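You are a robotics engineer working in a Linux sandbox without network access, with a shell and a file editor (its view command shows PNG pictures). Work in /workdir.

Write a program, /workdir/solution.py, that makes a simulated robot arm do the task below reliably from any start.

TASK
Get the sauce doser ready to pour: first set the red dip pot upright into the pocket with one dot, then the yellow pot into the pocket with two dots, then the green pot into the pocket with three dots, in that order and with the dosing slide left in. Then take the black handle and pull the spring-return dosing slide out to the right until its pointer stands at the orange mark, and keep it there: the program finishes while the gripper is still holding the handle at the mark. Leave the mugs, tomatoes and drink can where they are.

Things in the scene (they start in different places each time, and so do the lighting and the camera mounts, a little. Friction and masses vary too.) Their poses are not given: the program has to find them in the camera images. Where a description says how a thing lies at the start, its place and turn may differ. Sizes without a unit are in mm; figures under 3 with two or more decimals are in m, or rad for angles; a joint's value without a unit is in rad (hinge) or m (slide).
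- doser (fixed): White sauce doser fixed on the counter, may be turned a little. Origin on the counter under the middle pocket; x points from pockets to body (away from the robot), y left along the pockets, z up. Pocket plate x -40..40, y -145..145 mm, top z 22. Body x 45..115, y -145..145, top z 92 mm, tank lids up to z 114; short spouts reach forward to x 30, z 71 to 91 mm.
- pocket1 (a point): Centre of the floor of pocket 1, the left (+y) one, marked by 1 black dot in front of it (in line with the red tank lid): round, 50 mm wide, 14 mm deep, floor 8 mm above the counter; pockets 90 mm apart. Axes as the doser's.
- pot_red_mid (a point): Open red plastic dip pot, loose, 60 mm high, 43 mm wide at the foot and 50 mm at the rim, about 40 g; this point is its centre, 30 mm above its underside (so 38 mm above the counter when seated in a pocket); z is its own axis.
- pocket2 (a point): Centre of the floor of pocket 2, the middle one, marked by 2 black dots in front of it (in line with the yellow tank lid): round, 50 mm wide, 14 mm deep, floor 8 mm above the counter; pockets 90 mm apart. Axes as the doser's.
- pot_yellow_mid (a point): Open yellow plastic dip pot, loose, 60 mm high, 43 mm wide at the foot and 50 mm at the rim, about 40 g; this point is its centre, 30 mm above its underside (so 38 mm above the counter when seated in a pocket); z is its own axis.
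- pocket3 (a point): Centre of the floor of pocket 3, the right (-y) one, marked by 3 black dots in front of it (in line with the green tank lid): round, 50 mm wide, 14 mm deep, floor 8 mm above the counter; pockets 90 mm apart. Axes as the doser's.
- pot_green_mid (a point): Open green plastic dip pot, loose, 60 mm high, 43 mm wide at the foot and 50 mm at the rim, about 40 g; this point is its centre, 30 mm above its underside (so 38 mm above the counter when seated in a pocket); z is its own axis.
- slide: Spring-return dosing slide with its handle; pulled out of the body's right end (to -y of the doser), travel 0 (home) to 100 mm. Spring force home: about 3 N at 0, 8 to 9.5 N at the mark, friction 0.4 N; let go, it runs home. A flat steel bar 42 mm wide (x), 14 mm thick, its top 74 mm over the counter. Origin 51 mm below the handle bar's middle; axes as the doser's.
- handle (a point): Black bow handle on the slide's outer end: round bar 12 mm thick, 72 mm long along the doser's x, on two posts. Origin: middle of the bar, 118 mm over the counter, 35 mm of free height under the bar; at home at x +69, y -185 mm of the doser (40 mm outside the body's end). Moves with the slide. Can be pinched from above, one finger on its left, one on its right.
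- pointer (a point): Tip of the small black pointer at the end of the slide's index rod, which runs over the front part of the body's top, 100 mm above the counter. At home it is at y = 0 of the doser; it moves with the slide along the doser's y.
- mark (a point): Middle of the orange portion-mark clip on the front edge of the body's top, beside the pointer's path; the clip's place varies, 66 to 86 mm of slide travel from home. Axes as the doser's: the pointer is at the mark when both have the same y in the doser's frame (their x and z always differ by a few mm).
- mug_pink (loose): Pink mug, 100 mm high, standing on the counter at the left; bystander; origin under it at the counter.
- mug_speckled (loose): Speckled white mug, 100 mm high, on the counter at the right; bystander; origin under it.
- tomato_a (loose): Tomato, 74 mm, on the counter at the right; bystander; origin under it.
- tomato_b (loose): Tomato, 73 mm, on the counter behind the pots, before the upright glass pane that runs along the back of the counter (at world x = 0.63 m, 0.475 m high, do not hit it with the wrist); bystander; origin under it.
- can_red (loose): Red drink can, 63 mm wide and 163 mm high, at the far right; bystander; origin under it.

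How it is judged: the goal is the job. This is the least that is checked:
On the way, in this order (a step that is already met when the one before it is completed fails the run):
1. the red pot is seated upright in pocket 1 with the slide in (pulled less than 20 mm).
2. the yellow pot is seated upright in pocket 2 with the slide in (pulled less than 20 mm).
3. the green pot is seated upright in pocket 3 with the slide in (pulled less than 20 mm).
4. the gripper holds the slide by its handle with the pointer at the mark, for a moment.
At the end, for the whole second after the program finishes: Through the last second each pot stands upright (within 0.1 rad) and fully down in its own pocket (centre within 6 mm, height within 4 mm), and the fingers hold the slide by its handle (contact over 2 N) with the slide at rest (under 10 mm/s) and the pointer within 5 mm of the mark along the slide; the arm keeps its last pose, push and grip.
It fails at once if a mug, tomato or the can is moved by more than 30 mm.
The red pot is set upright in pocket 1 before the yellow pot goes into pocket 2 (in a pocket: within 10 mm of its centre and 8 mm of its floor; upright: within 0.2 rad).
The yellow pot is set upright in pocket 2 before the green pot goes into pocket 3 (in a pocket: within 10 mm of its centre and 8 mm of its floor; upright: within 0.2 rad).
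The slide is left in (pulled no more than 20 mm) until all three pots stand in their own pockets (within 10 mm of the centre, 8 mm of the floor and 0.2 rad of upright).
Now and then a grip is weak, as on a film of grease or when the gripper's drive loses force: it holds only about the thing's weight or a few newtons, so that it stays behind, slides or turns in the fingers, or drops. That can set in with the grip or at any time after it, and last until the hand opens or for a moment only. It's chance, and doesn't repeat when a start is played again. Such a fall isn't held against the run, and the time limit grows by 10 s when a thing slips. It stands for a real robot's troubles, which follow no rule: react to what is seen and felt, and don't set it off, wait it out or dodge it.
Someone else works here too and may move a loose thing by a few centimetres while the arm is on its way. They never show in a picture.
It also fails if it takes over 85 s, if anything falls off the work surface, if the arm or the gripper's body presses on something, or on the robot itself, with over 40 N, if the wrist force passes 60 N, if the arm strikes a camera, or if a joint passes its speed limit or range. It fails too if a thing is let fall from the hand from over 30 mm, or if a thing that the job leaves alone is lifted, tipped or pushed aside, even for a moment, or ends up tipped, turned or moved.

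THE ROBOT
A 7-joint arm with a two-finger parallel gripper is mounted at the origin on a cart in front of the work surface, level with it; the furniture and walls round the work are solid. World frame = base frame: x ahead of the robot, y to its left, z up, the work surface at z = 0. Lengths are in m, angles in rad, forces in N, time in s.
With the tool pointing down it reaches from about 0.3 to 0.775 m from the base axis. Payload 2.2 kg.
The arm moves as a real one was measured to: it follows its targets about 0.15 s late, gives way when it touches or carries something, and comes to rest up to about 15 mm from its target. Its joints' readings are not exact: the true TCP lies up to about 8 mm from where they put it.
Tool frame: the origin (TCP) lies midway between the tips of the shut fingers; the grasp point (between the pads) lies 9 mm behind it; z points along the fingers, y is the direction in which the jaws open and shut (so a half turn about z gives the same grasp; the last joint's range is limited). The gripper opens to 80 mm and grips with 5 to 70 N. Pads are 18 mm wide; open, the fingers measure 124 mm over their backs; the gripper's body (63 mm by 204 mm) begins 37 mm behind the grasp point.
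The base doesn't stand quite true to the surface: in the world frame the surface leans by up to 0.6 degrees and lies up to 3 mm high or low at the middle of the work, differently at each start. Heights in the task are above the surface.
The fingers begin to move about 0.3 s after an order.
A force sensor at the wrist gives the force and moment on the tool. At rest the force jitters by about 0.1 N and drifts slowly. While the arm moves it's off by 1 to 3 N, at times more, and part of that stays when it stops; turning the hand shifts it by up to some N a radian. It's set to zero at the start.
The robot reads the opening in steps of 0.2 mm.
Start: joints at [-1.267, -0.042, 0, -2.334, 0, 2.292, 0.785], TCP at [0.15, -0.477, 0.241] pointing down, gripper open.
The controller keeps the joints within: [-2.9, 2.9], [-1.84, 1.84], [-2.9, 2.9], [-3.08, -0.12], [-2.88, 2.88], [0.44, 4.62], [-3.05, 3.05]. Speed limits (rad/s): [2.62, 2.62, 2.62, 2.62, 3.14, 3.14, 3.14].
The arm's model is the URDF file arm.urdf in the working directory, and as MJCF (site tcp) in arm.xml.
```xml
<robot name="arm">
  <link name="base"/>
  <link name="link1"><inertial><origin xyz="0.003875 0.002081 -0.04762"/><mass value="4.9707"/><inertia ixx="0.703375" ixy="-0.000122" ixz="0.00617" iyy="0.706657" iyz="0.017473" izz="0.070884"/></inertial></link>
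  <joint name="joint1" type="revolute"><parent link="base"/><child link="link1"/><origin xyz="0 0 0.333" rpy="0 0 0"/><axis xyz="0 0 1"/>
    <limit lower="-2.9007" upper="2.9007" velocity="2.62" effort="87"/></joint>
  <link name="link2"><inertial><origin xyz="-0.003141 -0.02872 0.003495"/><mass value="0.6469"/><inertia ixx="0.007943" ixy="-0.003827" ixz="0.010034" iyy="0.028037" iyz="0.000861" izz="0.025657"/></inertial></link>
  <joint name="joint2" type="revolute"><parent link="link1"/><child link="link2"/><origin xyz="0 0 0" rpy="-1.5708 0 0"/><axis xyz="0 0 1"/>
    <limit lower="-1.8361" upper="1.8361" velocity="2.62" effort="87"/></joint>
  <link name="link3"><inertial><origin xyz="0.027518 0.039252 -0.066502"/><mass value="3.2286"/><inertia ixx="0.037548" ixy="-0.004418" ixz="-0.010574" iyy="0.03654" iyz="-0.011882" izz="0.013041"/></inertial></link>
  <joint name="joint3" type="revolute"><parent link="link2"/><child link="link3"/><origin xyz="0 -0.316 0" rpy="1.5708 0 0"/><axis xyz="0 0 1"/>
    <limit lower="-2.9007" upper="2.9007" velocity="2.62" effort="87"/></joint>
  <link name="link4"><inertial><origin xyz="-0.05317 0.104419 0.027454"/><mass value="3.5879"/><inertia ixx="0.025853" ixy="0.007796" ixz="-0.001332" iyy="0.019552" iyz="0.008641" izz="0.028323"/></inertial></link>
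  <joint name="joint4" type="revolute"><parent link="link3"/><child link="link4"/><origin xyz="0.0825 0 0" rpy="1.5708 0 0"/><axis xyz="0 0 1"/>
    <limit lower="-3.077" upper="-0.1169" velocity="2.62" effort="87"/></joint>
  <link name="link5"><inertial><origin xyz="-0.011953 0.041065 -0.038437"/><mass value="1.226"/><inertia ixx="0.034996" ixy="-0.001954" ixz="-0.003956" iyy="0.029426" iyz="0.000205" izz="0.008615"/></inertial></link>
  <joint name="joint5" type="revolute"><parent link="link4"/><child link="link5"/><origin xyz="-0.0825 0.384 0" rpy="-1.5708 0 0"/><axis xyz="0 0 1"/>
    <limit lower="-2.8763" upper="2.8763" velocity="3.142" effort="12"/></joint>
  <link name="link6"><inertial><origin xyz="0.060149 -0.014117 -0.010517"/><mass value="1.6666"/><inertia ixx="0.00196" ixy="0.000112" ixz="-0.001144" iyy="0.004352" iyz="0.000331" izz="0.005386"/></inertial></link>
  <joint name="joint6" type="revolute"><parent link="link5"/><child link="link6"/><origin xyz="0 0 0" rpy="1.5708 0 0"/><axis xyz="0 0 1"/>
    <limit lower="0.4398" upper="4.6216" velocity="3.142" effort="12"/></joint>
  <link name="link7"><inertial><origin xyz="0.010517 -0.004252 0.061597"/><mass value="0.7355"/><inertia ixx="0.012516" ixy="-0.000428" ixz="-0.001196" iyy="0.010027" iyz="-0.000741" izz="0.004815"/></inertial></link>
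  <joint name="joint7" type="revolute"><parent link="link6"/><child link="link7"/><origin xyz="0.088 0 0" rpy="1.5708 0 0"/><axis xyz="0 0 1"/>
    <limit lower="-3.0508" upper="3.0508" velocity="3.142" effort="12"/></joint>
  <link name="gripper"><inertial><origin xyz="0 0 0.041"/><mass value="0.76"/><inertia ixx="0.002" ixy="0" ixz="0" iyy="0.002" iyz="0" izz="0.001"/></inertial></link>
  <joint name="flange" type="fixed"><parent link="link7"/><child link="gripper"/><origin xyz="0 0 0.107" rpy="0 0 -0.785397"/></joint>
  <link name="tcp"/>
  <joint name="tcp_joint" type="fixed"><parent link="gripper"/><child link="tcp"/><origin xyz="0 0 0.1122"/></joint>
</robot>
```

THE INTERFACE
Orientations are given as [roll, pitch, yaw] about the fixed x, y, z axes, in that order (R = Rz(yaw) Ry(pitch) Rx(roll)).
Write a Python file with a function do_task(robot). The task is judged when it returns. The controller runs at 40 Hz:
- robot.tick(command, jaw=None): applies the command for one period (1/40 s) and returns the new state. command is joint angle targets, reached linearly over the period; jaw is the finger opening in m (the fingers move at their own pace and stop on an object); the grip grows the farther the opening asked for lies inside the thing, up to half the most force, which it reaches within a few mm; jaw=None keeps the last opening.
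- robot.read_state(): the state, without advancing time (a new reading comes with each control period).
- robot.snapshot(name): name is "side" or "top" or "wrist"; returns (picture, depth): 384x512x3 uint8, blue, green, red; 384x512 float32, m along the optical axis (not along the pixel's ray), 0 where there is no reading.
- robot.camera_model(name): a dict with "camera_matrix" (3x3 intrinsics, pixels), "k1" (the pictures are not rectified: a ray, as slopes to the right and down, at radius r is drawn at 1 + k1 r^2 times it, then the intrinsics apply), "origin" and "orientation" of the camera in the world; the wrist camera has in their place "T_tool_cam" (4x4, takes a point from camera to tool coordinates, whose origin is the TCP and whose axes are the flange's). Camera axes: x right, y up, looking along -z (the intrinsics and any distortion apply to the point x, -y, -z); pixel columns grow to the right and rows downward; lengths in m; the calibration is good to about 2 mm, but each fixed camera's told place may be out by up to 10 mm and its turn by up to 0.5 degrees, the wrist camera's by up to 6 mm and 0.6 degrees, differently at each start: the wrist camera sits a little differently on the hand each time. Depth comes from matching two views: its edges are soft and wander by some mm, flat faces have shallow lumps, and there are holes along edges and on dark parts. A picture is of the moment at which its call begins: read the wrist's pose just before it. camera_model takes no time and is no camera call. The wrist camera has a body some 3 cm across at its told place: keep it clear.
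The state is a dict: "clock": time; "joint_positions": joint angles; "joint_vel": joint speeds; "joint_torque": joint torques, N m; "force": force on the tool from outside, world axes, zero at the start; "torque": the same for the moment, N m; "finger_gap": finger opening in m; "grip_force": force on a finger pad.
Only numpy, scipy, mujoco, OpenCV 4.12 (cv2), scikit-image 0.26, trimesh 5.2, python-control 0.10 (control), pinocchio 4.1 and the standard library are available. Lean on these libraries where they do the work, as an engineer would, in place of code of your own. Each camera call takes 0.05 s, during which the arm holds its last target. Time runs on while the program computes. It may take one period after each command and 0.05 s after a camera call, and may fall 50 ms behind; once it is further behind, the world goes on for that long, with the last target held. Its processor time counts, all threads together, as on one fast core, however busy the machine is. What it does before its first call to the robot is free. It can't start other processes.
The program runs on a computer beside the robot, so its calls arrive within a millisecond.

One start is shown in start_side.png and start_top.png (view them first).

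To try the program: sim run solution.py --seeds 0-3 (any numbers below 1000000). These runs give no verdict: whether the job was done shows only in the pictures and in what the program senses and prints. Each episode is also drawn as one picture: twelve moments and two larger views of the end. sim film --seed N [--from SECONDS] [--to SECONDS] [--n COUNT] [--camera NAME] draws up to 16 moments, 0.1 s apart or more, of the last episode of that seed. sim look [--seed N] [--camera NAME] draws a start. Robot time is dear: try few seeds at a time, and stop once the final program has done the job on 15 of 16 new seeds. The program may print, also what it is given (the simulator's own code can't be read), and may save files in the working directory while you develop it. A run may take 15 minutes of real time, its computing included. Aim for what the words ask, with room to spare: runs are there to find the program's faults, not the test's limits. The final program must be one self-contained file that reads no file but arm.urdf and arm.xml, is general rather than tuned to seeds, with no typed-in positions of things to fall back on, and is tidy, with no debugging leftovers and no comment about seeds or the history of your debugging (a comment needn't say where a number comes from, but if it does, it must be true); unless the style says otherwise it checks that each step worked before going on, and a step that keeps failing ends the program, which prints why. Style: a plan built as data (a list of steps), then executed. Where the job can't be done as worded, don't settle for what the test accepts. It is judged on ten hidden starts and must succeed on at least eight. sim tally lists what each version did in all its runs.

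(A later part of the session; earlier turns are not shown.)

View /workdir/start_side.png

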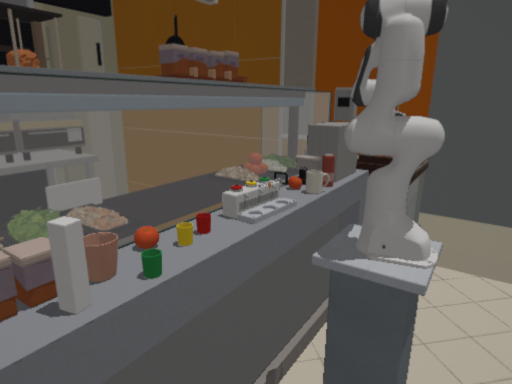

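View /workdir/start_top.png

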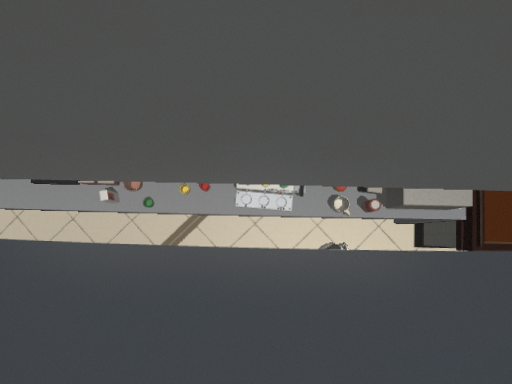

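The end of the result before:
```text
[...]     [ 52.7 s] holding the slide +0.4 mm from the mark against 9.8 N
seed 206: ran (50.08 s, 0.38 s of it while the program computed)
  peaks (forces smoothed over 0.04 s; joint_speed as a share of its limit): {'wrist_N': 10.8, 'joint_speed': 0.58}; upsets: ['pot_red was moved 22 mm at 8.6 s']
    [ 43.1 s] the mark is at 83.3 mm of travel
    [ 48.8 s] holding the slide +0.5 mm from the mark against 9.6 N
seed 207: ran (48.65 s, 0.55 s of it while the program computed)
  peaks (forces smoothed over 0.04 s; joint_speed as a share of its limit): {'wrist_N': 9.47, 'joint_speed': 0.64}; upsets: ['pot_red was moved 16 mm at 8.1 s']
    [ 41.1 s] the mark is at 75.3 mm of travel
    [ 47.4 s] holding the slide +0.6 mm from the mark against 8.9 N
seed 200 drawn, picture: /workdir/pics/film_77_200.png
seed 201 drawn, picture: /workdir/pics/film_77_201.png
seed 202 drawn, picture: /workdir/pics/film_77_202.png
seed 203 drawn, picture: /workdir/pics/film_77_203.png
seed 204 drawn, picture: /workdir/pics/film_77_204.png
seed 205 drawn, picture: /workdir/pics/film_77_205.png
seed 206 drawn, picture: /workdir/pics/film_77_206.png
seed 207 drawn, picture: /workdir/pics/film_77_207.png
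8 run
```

```bash
cd /workdir; timeout 3000 sim run solution.py --seeds 208-215 | grep -v -e ": done" -e "camera mount" -e printed -e drawn; python3 - <<'E'
import cv2,glob,numpy as np
for k,r in enumerate((range(200,208),range(208,216))):
    T=[]
    for s in r:
        im=cv2.imread(sorted(glob.glob('pics/film_*_%d.png'%s))[-1])
        z=lambda x,y:cv2.resize(im[y+85:y+190,x+10:x+225],(430,210),interpolation=cv2.INTER_CUBIC)
        t=np.hstack([z(0,0),z(900,450),cv2.resize(im[675:,:600],(280,210)),cv2.resize(im[860:950,680:1100],(700,210))[:, :]]);cv2.putText(t,str(s),(3,18),0,.6,(255,0,255),2);T.append(t)
    cv2.imwrite('f%d.png'%k,np.vstack(T))
E
```

View /workdir/f0.png

View /workdir/f1.png

```text
seed 208: ran (47.57 s, 0.47 s of it while the program computed)
  peaks (forces smoothed over 0.04 s; joint_speed as a share of its limit): {'wrist_N': 9.14, 'joint_speed': 0.69}
    [ 40.5 s] the mark is at 69.9 mm of travel
    [ 46.3 s] holding the slide +0.2 mm from the mark against 8.5 N
seed 209: ran (49.3 s, 0.33 s of it while the program computed)
  peaks (forces smoothed over 0.04 s; joint_speed as a share of its limit): {'wrist_N': 9.7, 'joint_speed': 0.57}
    [ 41.9 s] the mark is at 70.7 mm of travel
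    [ 48.0 s] holding the slide +0.1 mm from the mark against 9.4 N
seed 210: ran (56.56 s, 0.38 s of it while the program computed)
  peaks (forces smoothed over 0.04 s; joint_speed as a share of its limit): {'wrist_N': 9.86, 'joint_speed': 0.63}; upsets: ['pot_red was moved 23 mm at 8.2 s']
    [ 34.8 s] the grip on the green pot has changed
    [ 37.9 s] seat the green pot in pocket 3: the green pot has been set down to be taken afresh
    [ 49.1 s] the mark is at 74.0 mm of travel
    [ 55.3 s] holding the slide +0.5 mm from the mark against 8.9 N
seed 211: ran (49.8 s, 0.33 s of it while the program computed)
  peaks (forces smoothed over 0.04 s; joint_speed as a share of its limit): {'wrist_N': 8.78, 'joint_speed': 0.55}; upsets: ['pot_red was moved 22 mm at 8.3 s']
    [ 42.5 s] the mark is at 65.9 mm of travel
    [ 48.5 s] holding the slide +0.3 mm from the mark against 8.7 N
seed 212: ran (50.78 s, 0.38 s of it while the program computed)
  peaks (forces smoothed over 0.04 s; joint_speed as a share of its limit): {'wrist_N': 10.89, 'joint_speed': 0.59}
    [ 43.1 s] the mark is at 82.3 mm of travel
    [ 49.5 s] holding the slide +0.6 mm from the mark against 10.3 N
seed 213: ran (48.25 s, 0.4 s of it while the program computed)
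  peaks (forces smoothed over 0.04 s; joint_speed as a share of its limit): {'wrist_N': 8.91, 'joint_speed': 0.55}
    [ 41.5 s] the mark is at 68.9 mm of travel
    [ 47.0 s] holding the slide +0.3 mm from the mark against 8.5 N
seed 214: ran (49.28 s, 0.38 s of it while the program computed)
  peaks (forces smoothed over 0.04 s; joint_speed as a share of its limit): {'wrist_N': 9.68, 'joint_speed': 0.64}; upsets: ['pot_red was moved 24 mm at 8.2 s']
    [ 42.6 s] the mark is at 69.7 mm of travel
    [ 48.0 s] holding the slide +0.1 mm from the mark against 8.7 N
seed 215: ran (48.6 s, 0.53 s of it while the program computed)
  peaks (forces smoothed over 0.04 s; joint_speed as a share of its limit): {'wrist_N': 10.54, 'joint_speed': 0.59}; upsets: ['pot_red was moved 25 mm at 8.1 s']
    [ 40.6 s] the mark is at 83.0 mm of travel
    [ 47.3 s] holding the slide +0.5 mm from the mark against 10.3 N
8 run
```

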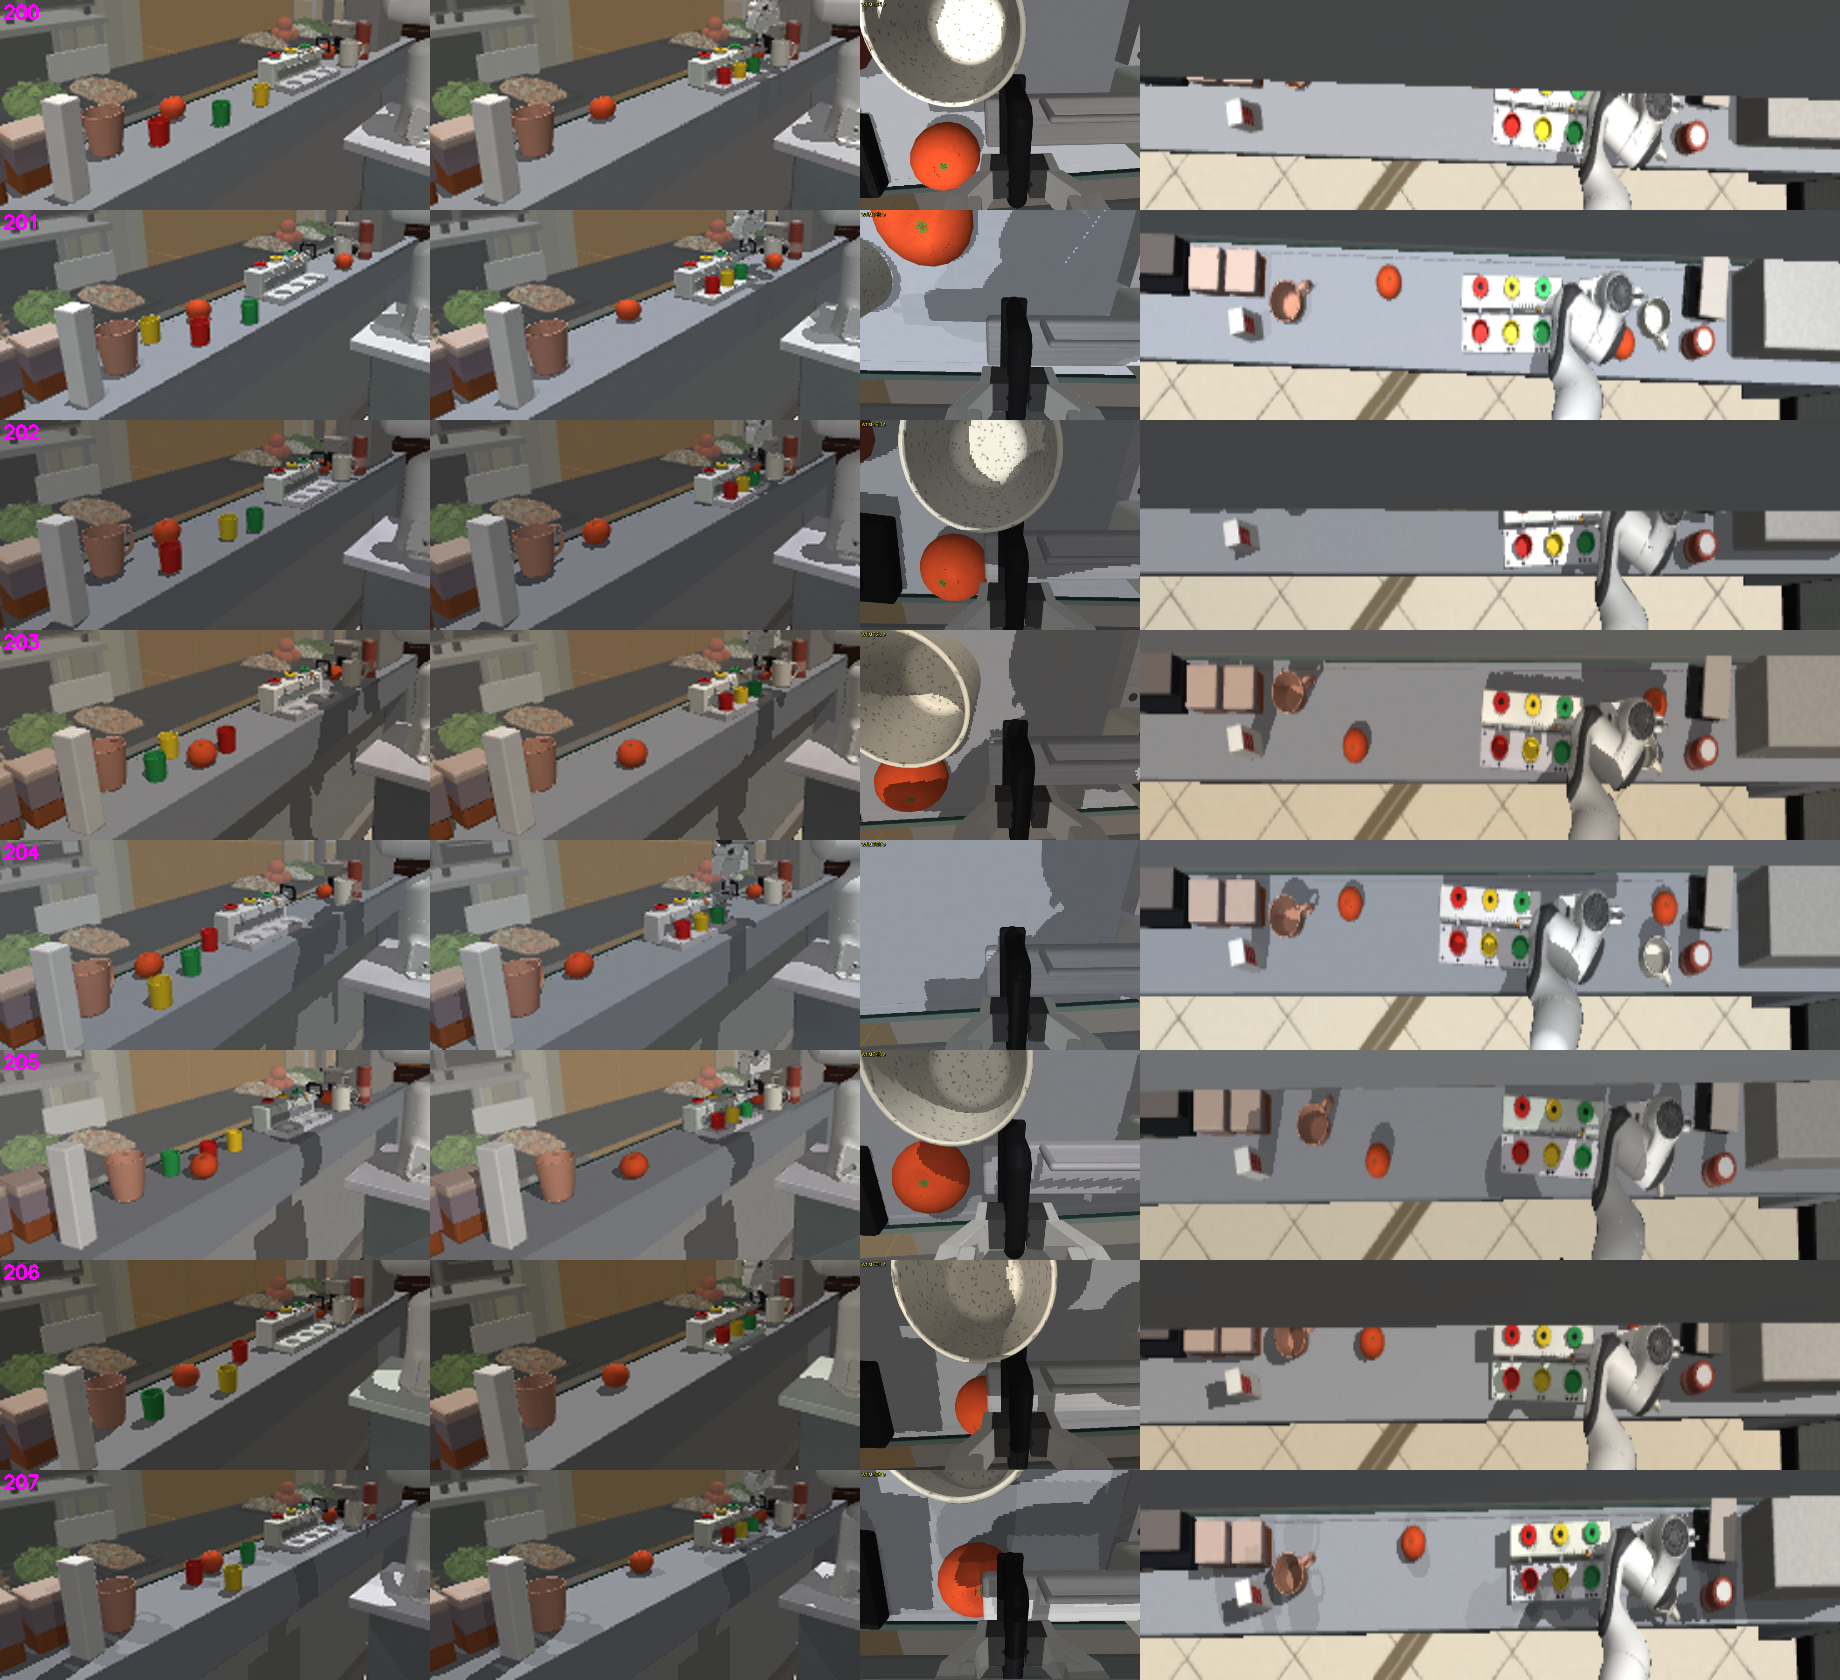

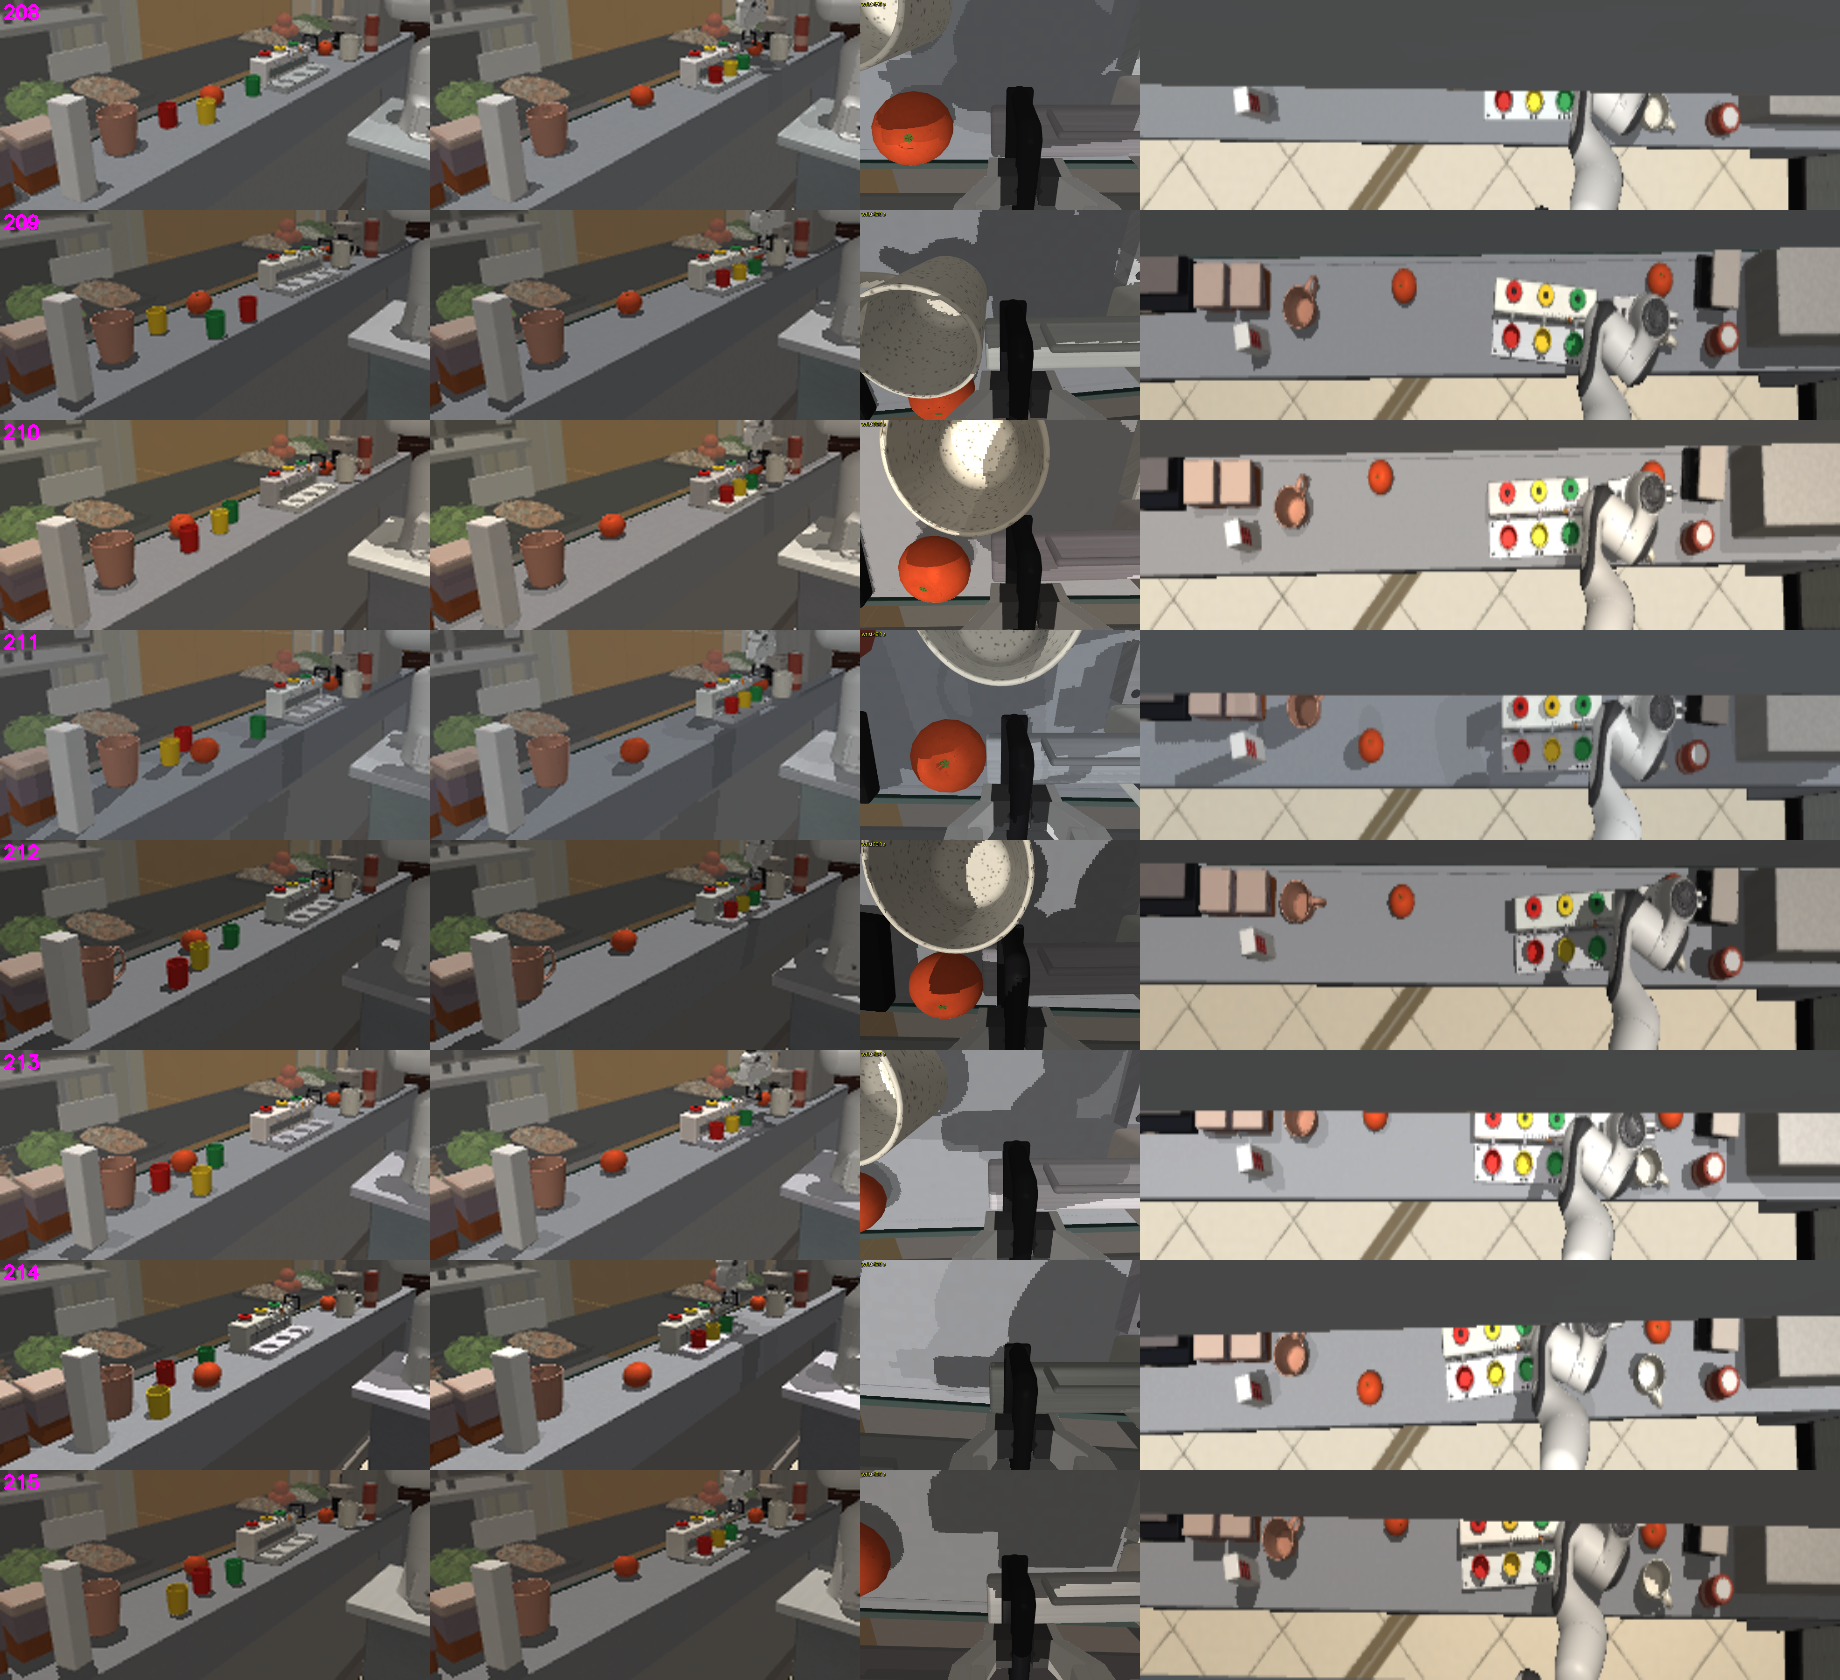

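```bash
cd /workdir; for a in "202 44.5 48.5" "206 45.5 49.5" "210 52 56" "212 46.3 50.3"; do set -- $a; sim film --seed $1 --from $2 --to $3 --n 12 --camera wrist; sim film --seed $1 --from 0 --to $3 --n 2 --camera side; done; python3 -c "
import cv2,glob
for f in sorted(glob.glob('pics/part_*_2*')):print(f,cv2.imread(f).shape)"
```

```text
picture: /workdir/pics/part_1_202.png
picture: /workdir/pics/part_2_202.png
picture: /workdir/pics/part_3_206.png
picture: /workdir/pics/part_4_206.png
picture: /workdir/pics/part_5_210.png
picture: /workdir/pics/part_6_210.png
picture: /workdir/pics/part_7_212.png
picture: /workdir/pics/part_8_212.png
pics/part_1_202.png (675, 1200, 3)
pics/part_2_202.png (450, 1200, 3)
pics/part_3_206.png (675, 1200, 3)
pics/part_4_206.png (450, 1200, 3)
pics/part_5_210.png (675, 1200, 3)
pics/part_6_210.png (450, 1200, 3)
pics/part_7_212.png (675, 1200, 3)
pics/part_8_212.png (450, 1200, 3)
```

View /workdir/pics/part_2_202.png

View /workdir/pics/part_1_202.png

```bash
cd /workdir; sim tally; ls; ls pics | tail -30; wc -l solution.py
```

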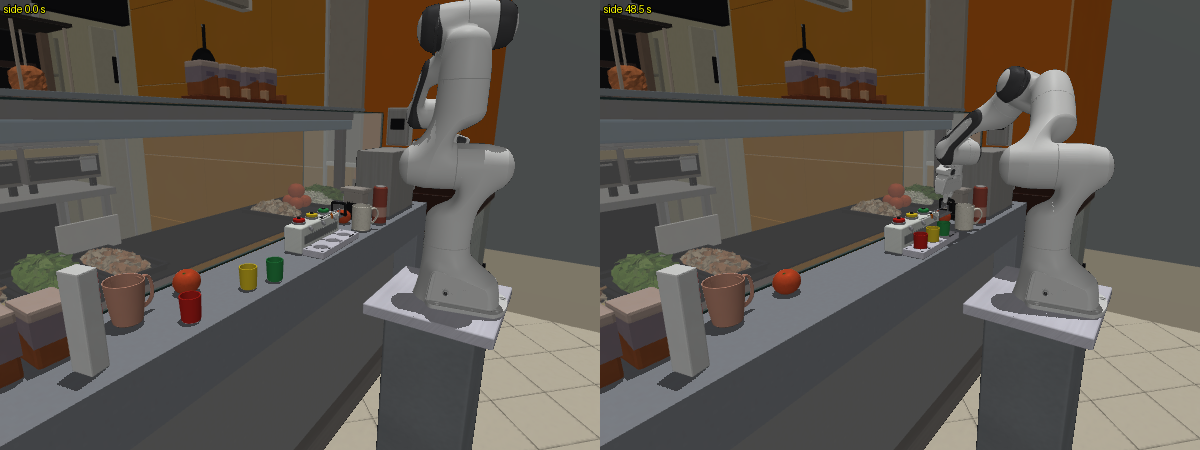

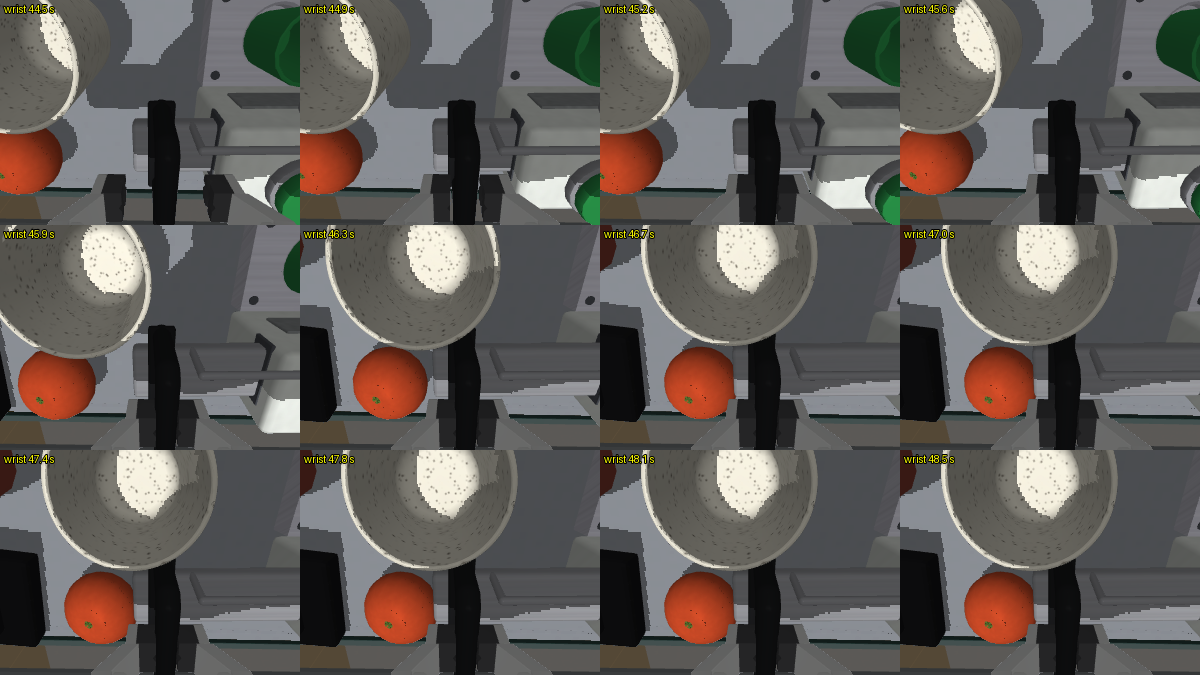

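```text
versions 1-8: 29 runs
version 9, dev.py: 4 runs, on seeds 0-3; peak wrist force 10 N, highest fall 4 mm, largest shift of a thing to be left alone 4 mm
version 10, t1.py: 2 runs, on seeds 1-2; peak wrist force 25 N, highest fall 0 mm, largest shift of a thing to be left alone 1 mm
version 11, dev2.py: 4 runs, on seeds 4-7; peak wrist force 30 N, highest fall 40 mm, largest shift of a thing to be left alone 2 mm
version 12, dev2.py: 4 runs, on seeds 4-7; peak wrist force 9 N, highest fall 11 mm, largest shift of a thing to be left alone 2 mm
version 13, dev2.py: 4 runs, on seeds 4-7; peak wrist force 10 N, highest fall 1 mm, largest shift of a thing to be left alone 2 mm
version 14, dev.py: 8 runs, on seeds 30-37; peak wrist force 11 N, highest fall 3 mm, largest shift of a thing to be left alone 14 mm
version 15, solution.py: 8 runs, on seeds 100-107; peak wrist force 10 N, highest fall 0 mm, largest shift of a thing to be left alone 5 mm
version 16, dev.py: 1 runs, on seeds 103; peak wrist force 9 N, highest fall 0 mm, largest shift of a thing to be left alone 0 mm
version 17, dev.py: 1 runs, on seeds 105; peak wrist force 2 N, highest fall 0 mm, largest shift of a thing to be left alone 1 mm
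version 18, dev.py: 1 runs, on seeds 107; peak wrist force 8 N, highest fall 0 mm, largest shift of a thing to be left alone 1 mm
version 19, dev.py: 3 runs, on seeds 103,105,107; peak wrist force 10 N, highest fall 0 mm, largest shift of a thing to be left alone 1 mm
version 20, solution.py as it stands: 16 runs, on seeds 200-215; peak wrist force 11 N, highest fall 0 mm, largest shift of a thing to be left alone 42 mm
MUJOCO_LOG.TXT
a.png
arm.urdf
arm.xml
b.png
c.png
data
dev.py
dev.sh
dev2.py
dev2.sh
dg.py
f0.png
f1.png
hm.py
id.py
id2.py
ikt.py
mc.py
off.py
p5.py
pics
probe.py
probe2.py
probe3.py
probe4.py
probe5.py
q0.png
q1.png
refit.py
refit2.py
refit3.py
sh.py
shp.py
shp2.py
shp3.py
sm.py
solution.py
start_side.png
start_top.png
sur.py
t1.py
topple.txt
tr.py
tune.py
v.py
v2.py
v3.py
v4.py
v5.py
v6.py
v7.py
v8.py
wrap.txt
film_69_107.png
film_6_2.png
film_6_3.png
film_77_200.png
film_77_201.png
film_77_202.png
film_77_203.png
film_77_204.png
film_77_205.png
film_77_206.png
film_77_207.png
film_7_3.png
film_85_208.png
film_85_209.png
film_85_210.png
film_85_211.png
film_85_212.png
film_85_213.png
film_85_214.png
film_85_215.png
film_8_3.png
part_0_107.png
part_1_202.png
part_2_202.png
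part_3_206.png
part_4_206.png
part_5_210.png
part_6_210.png
part_7_212.png
part_8_212.png
1138 solution.py
```

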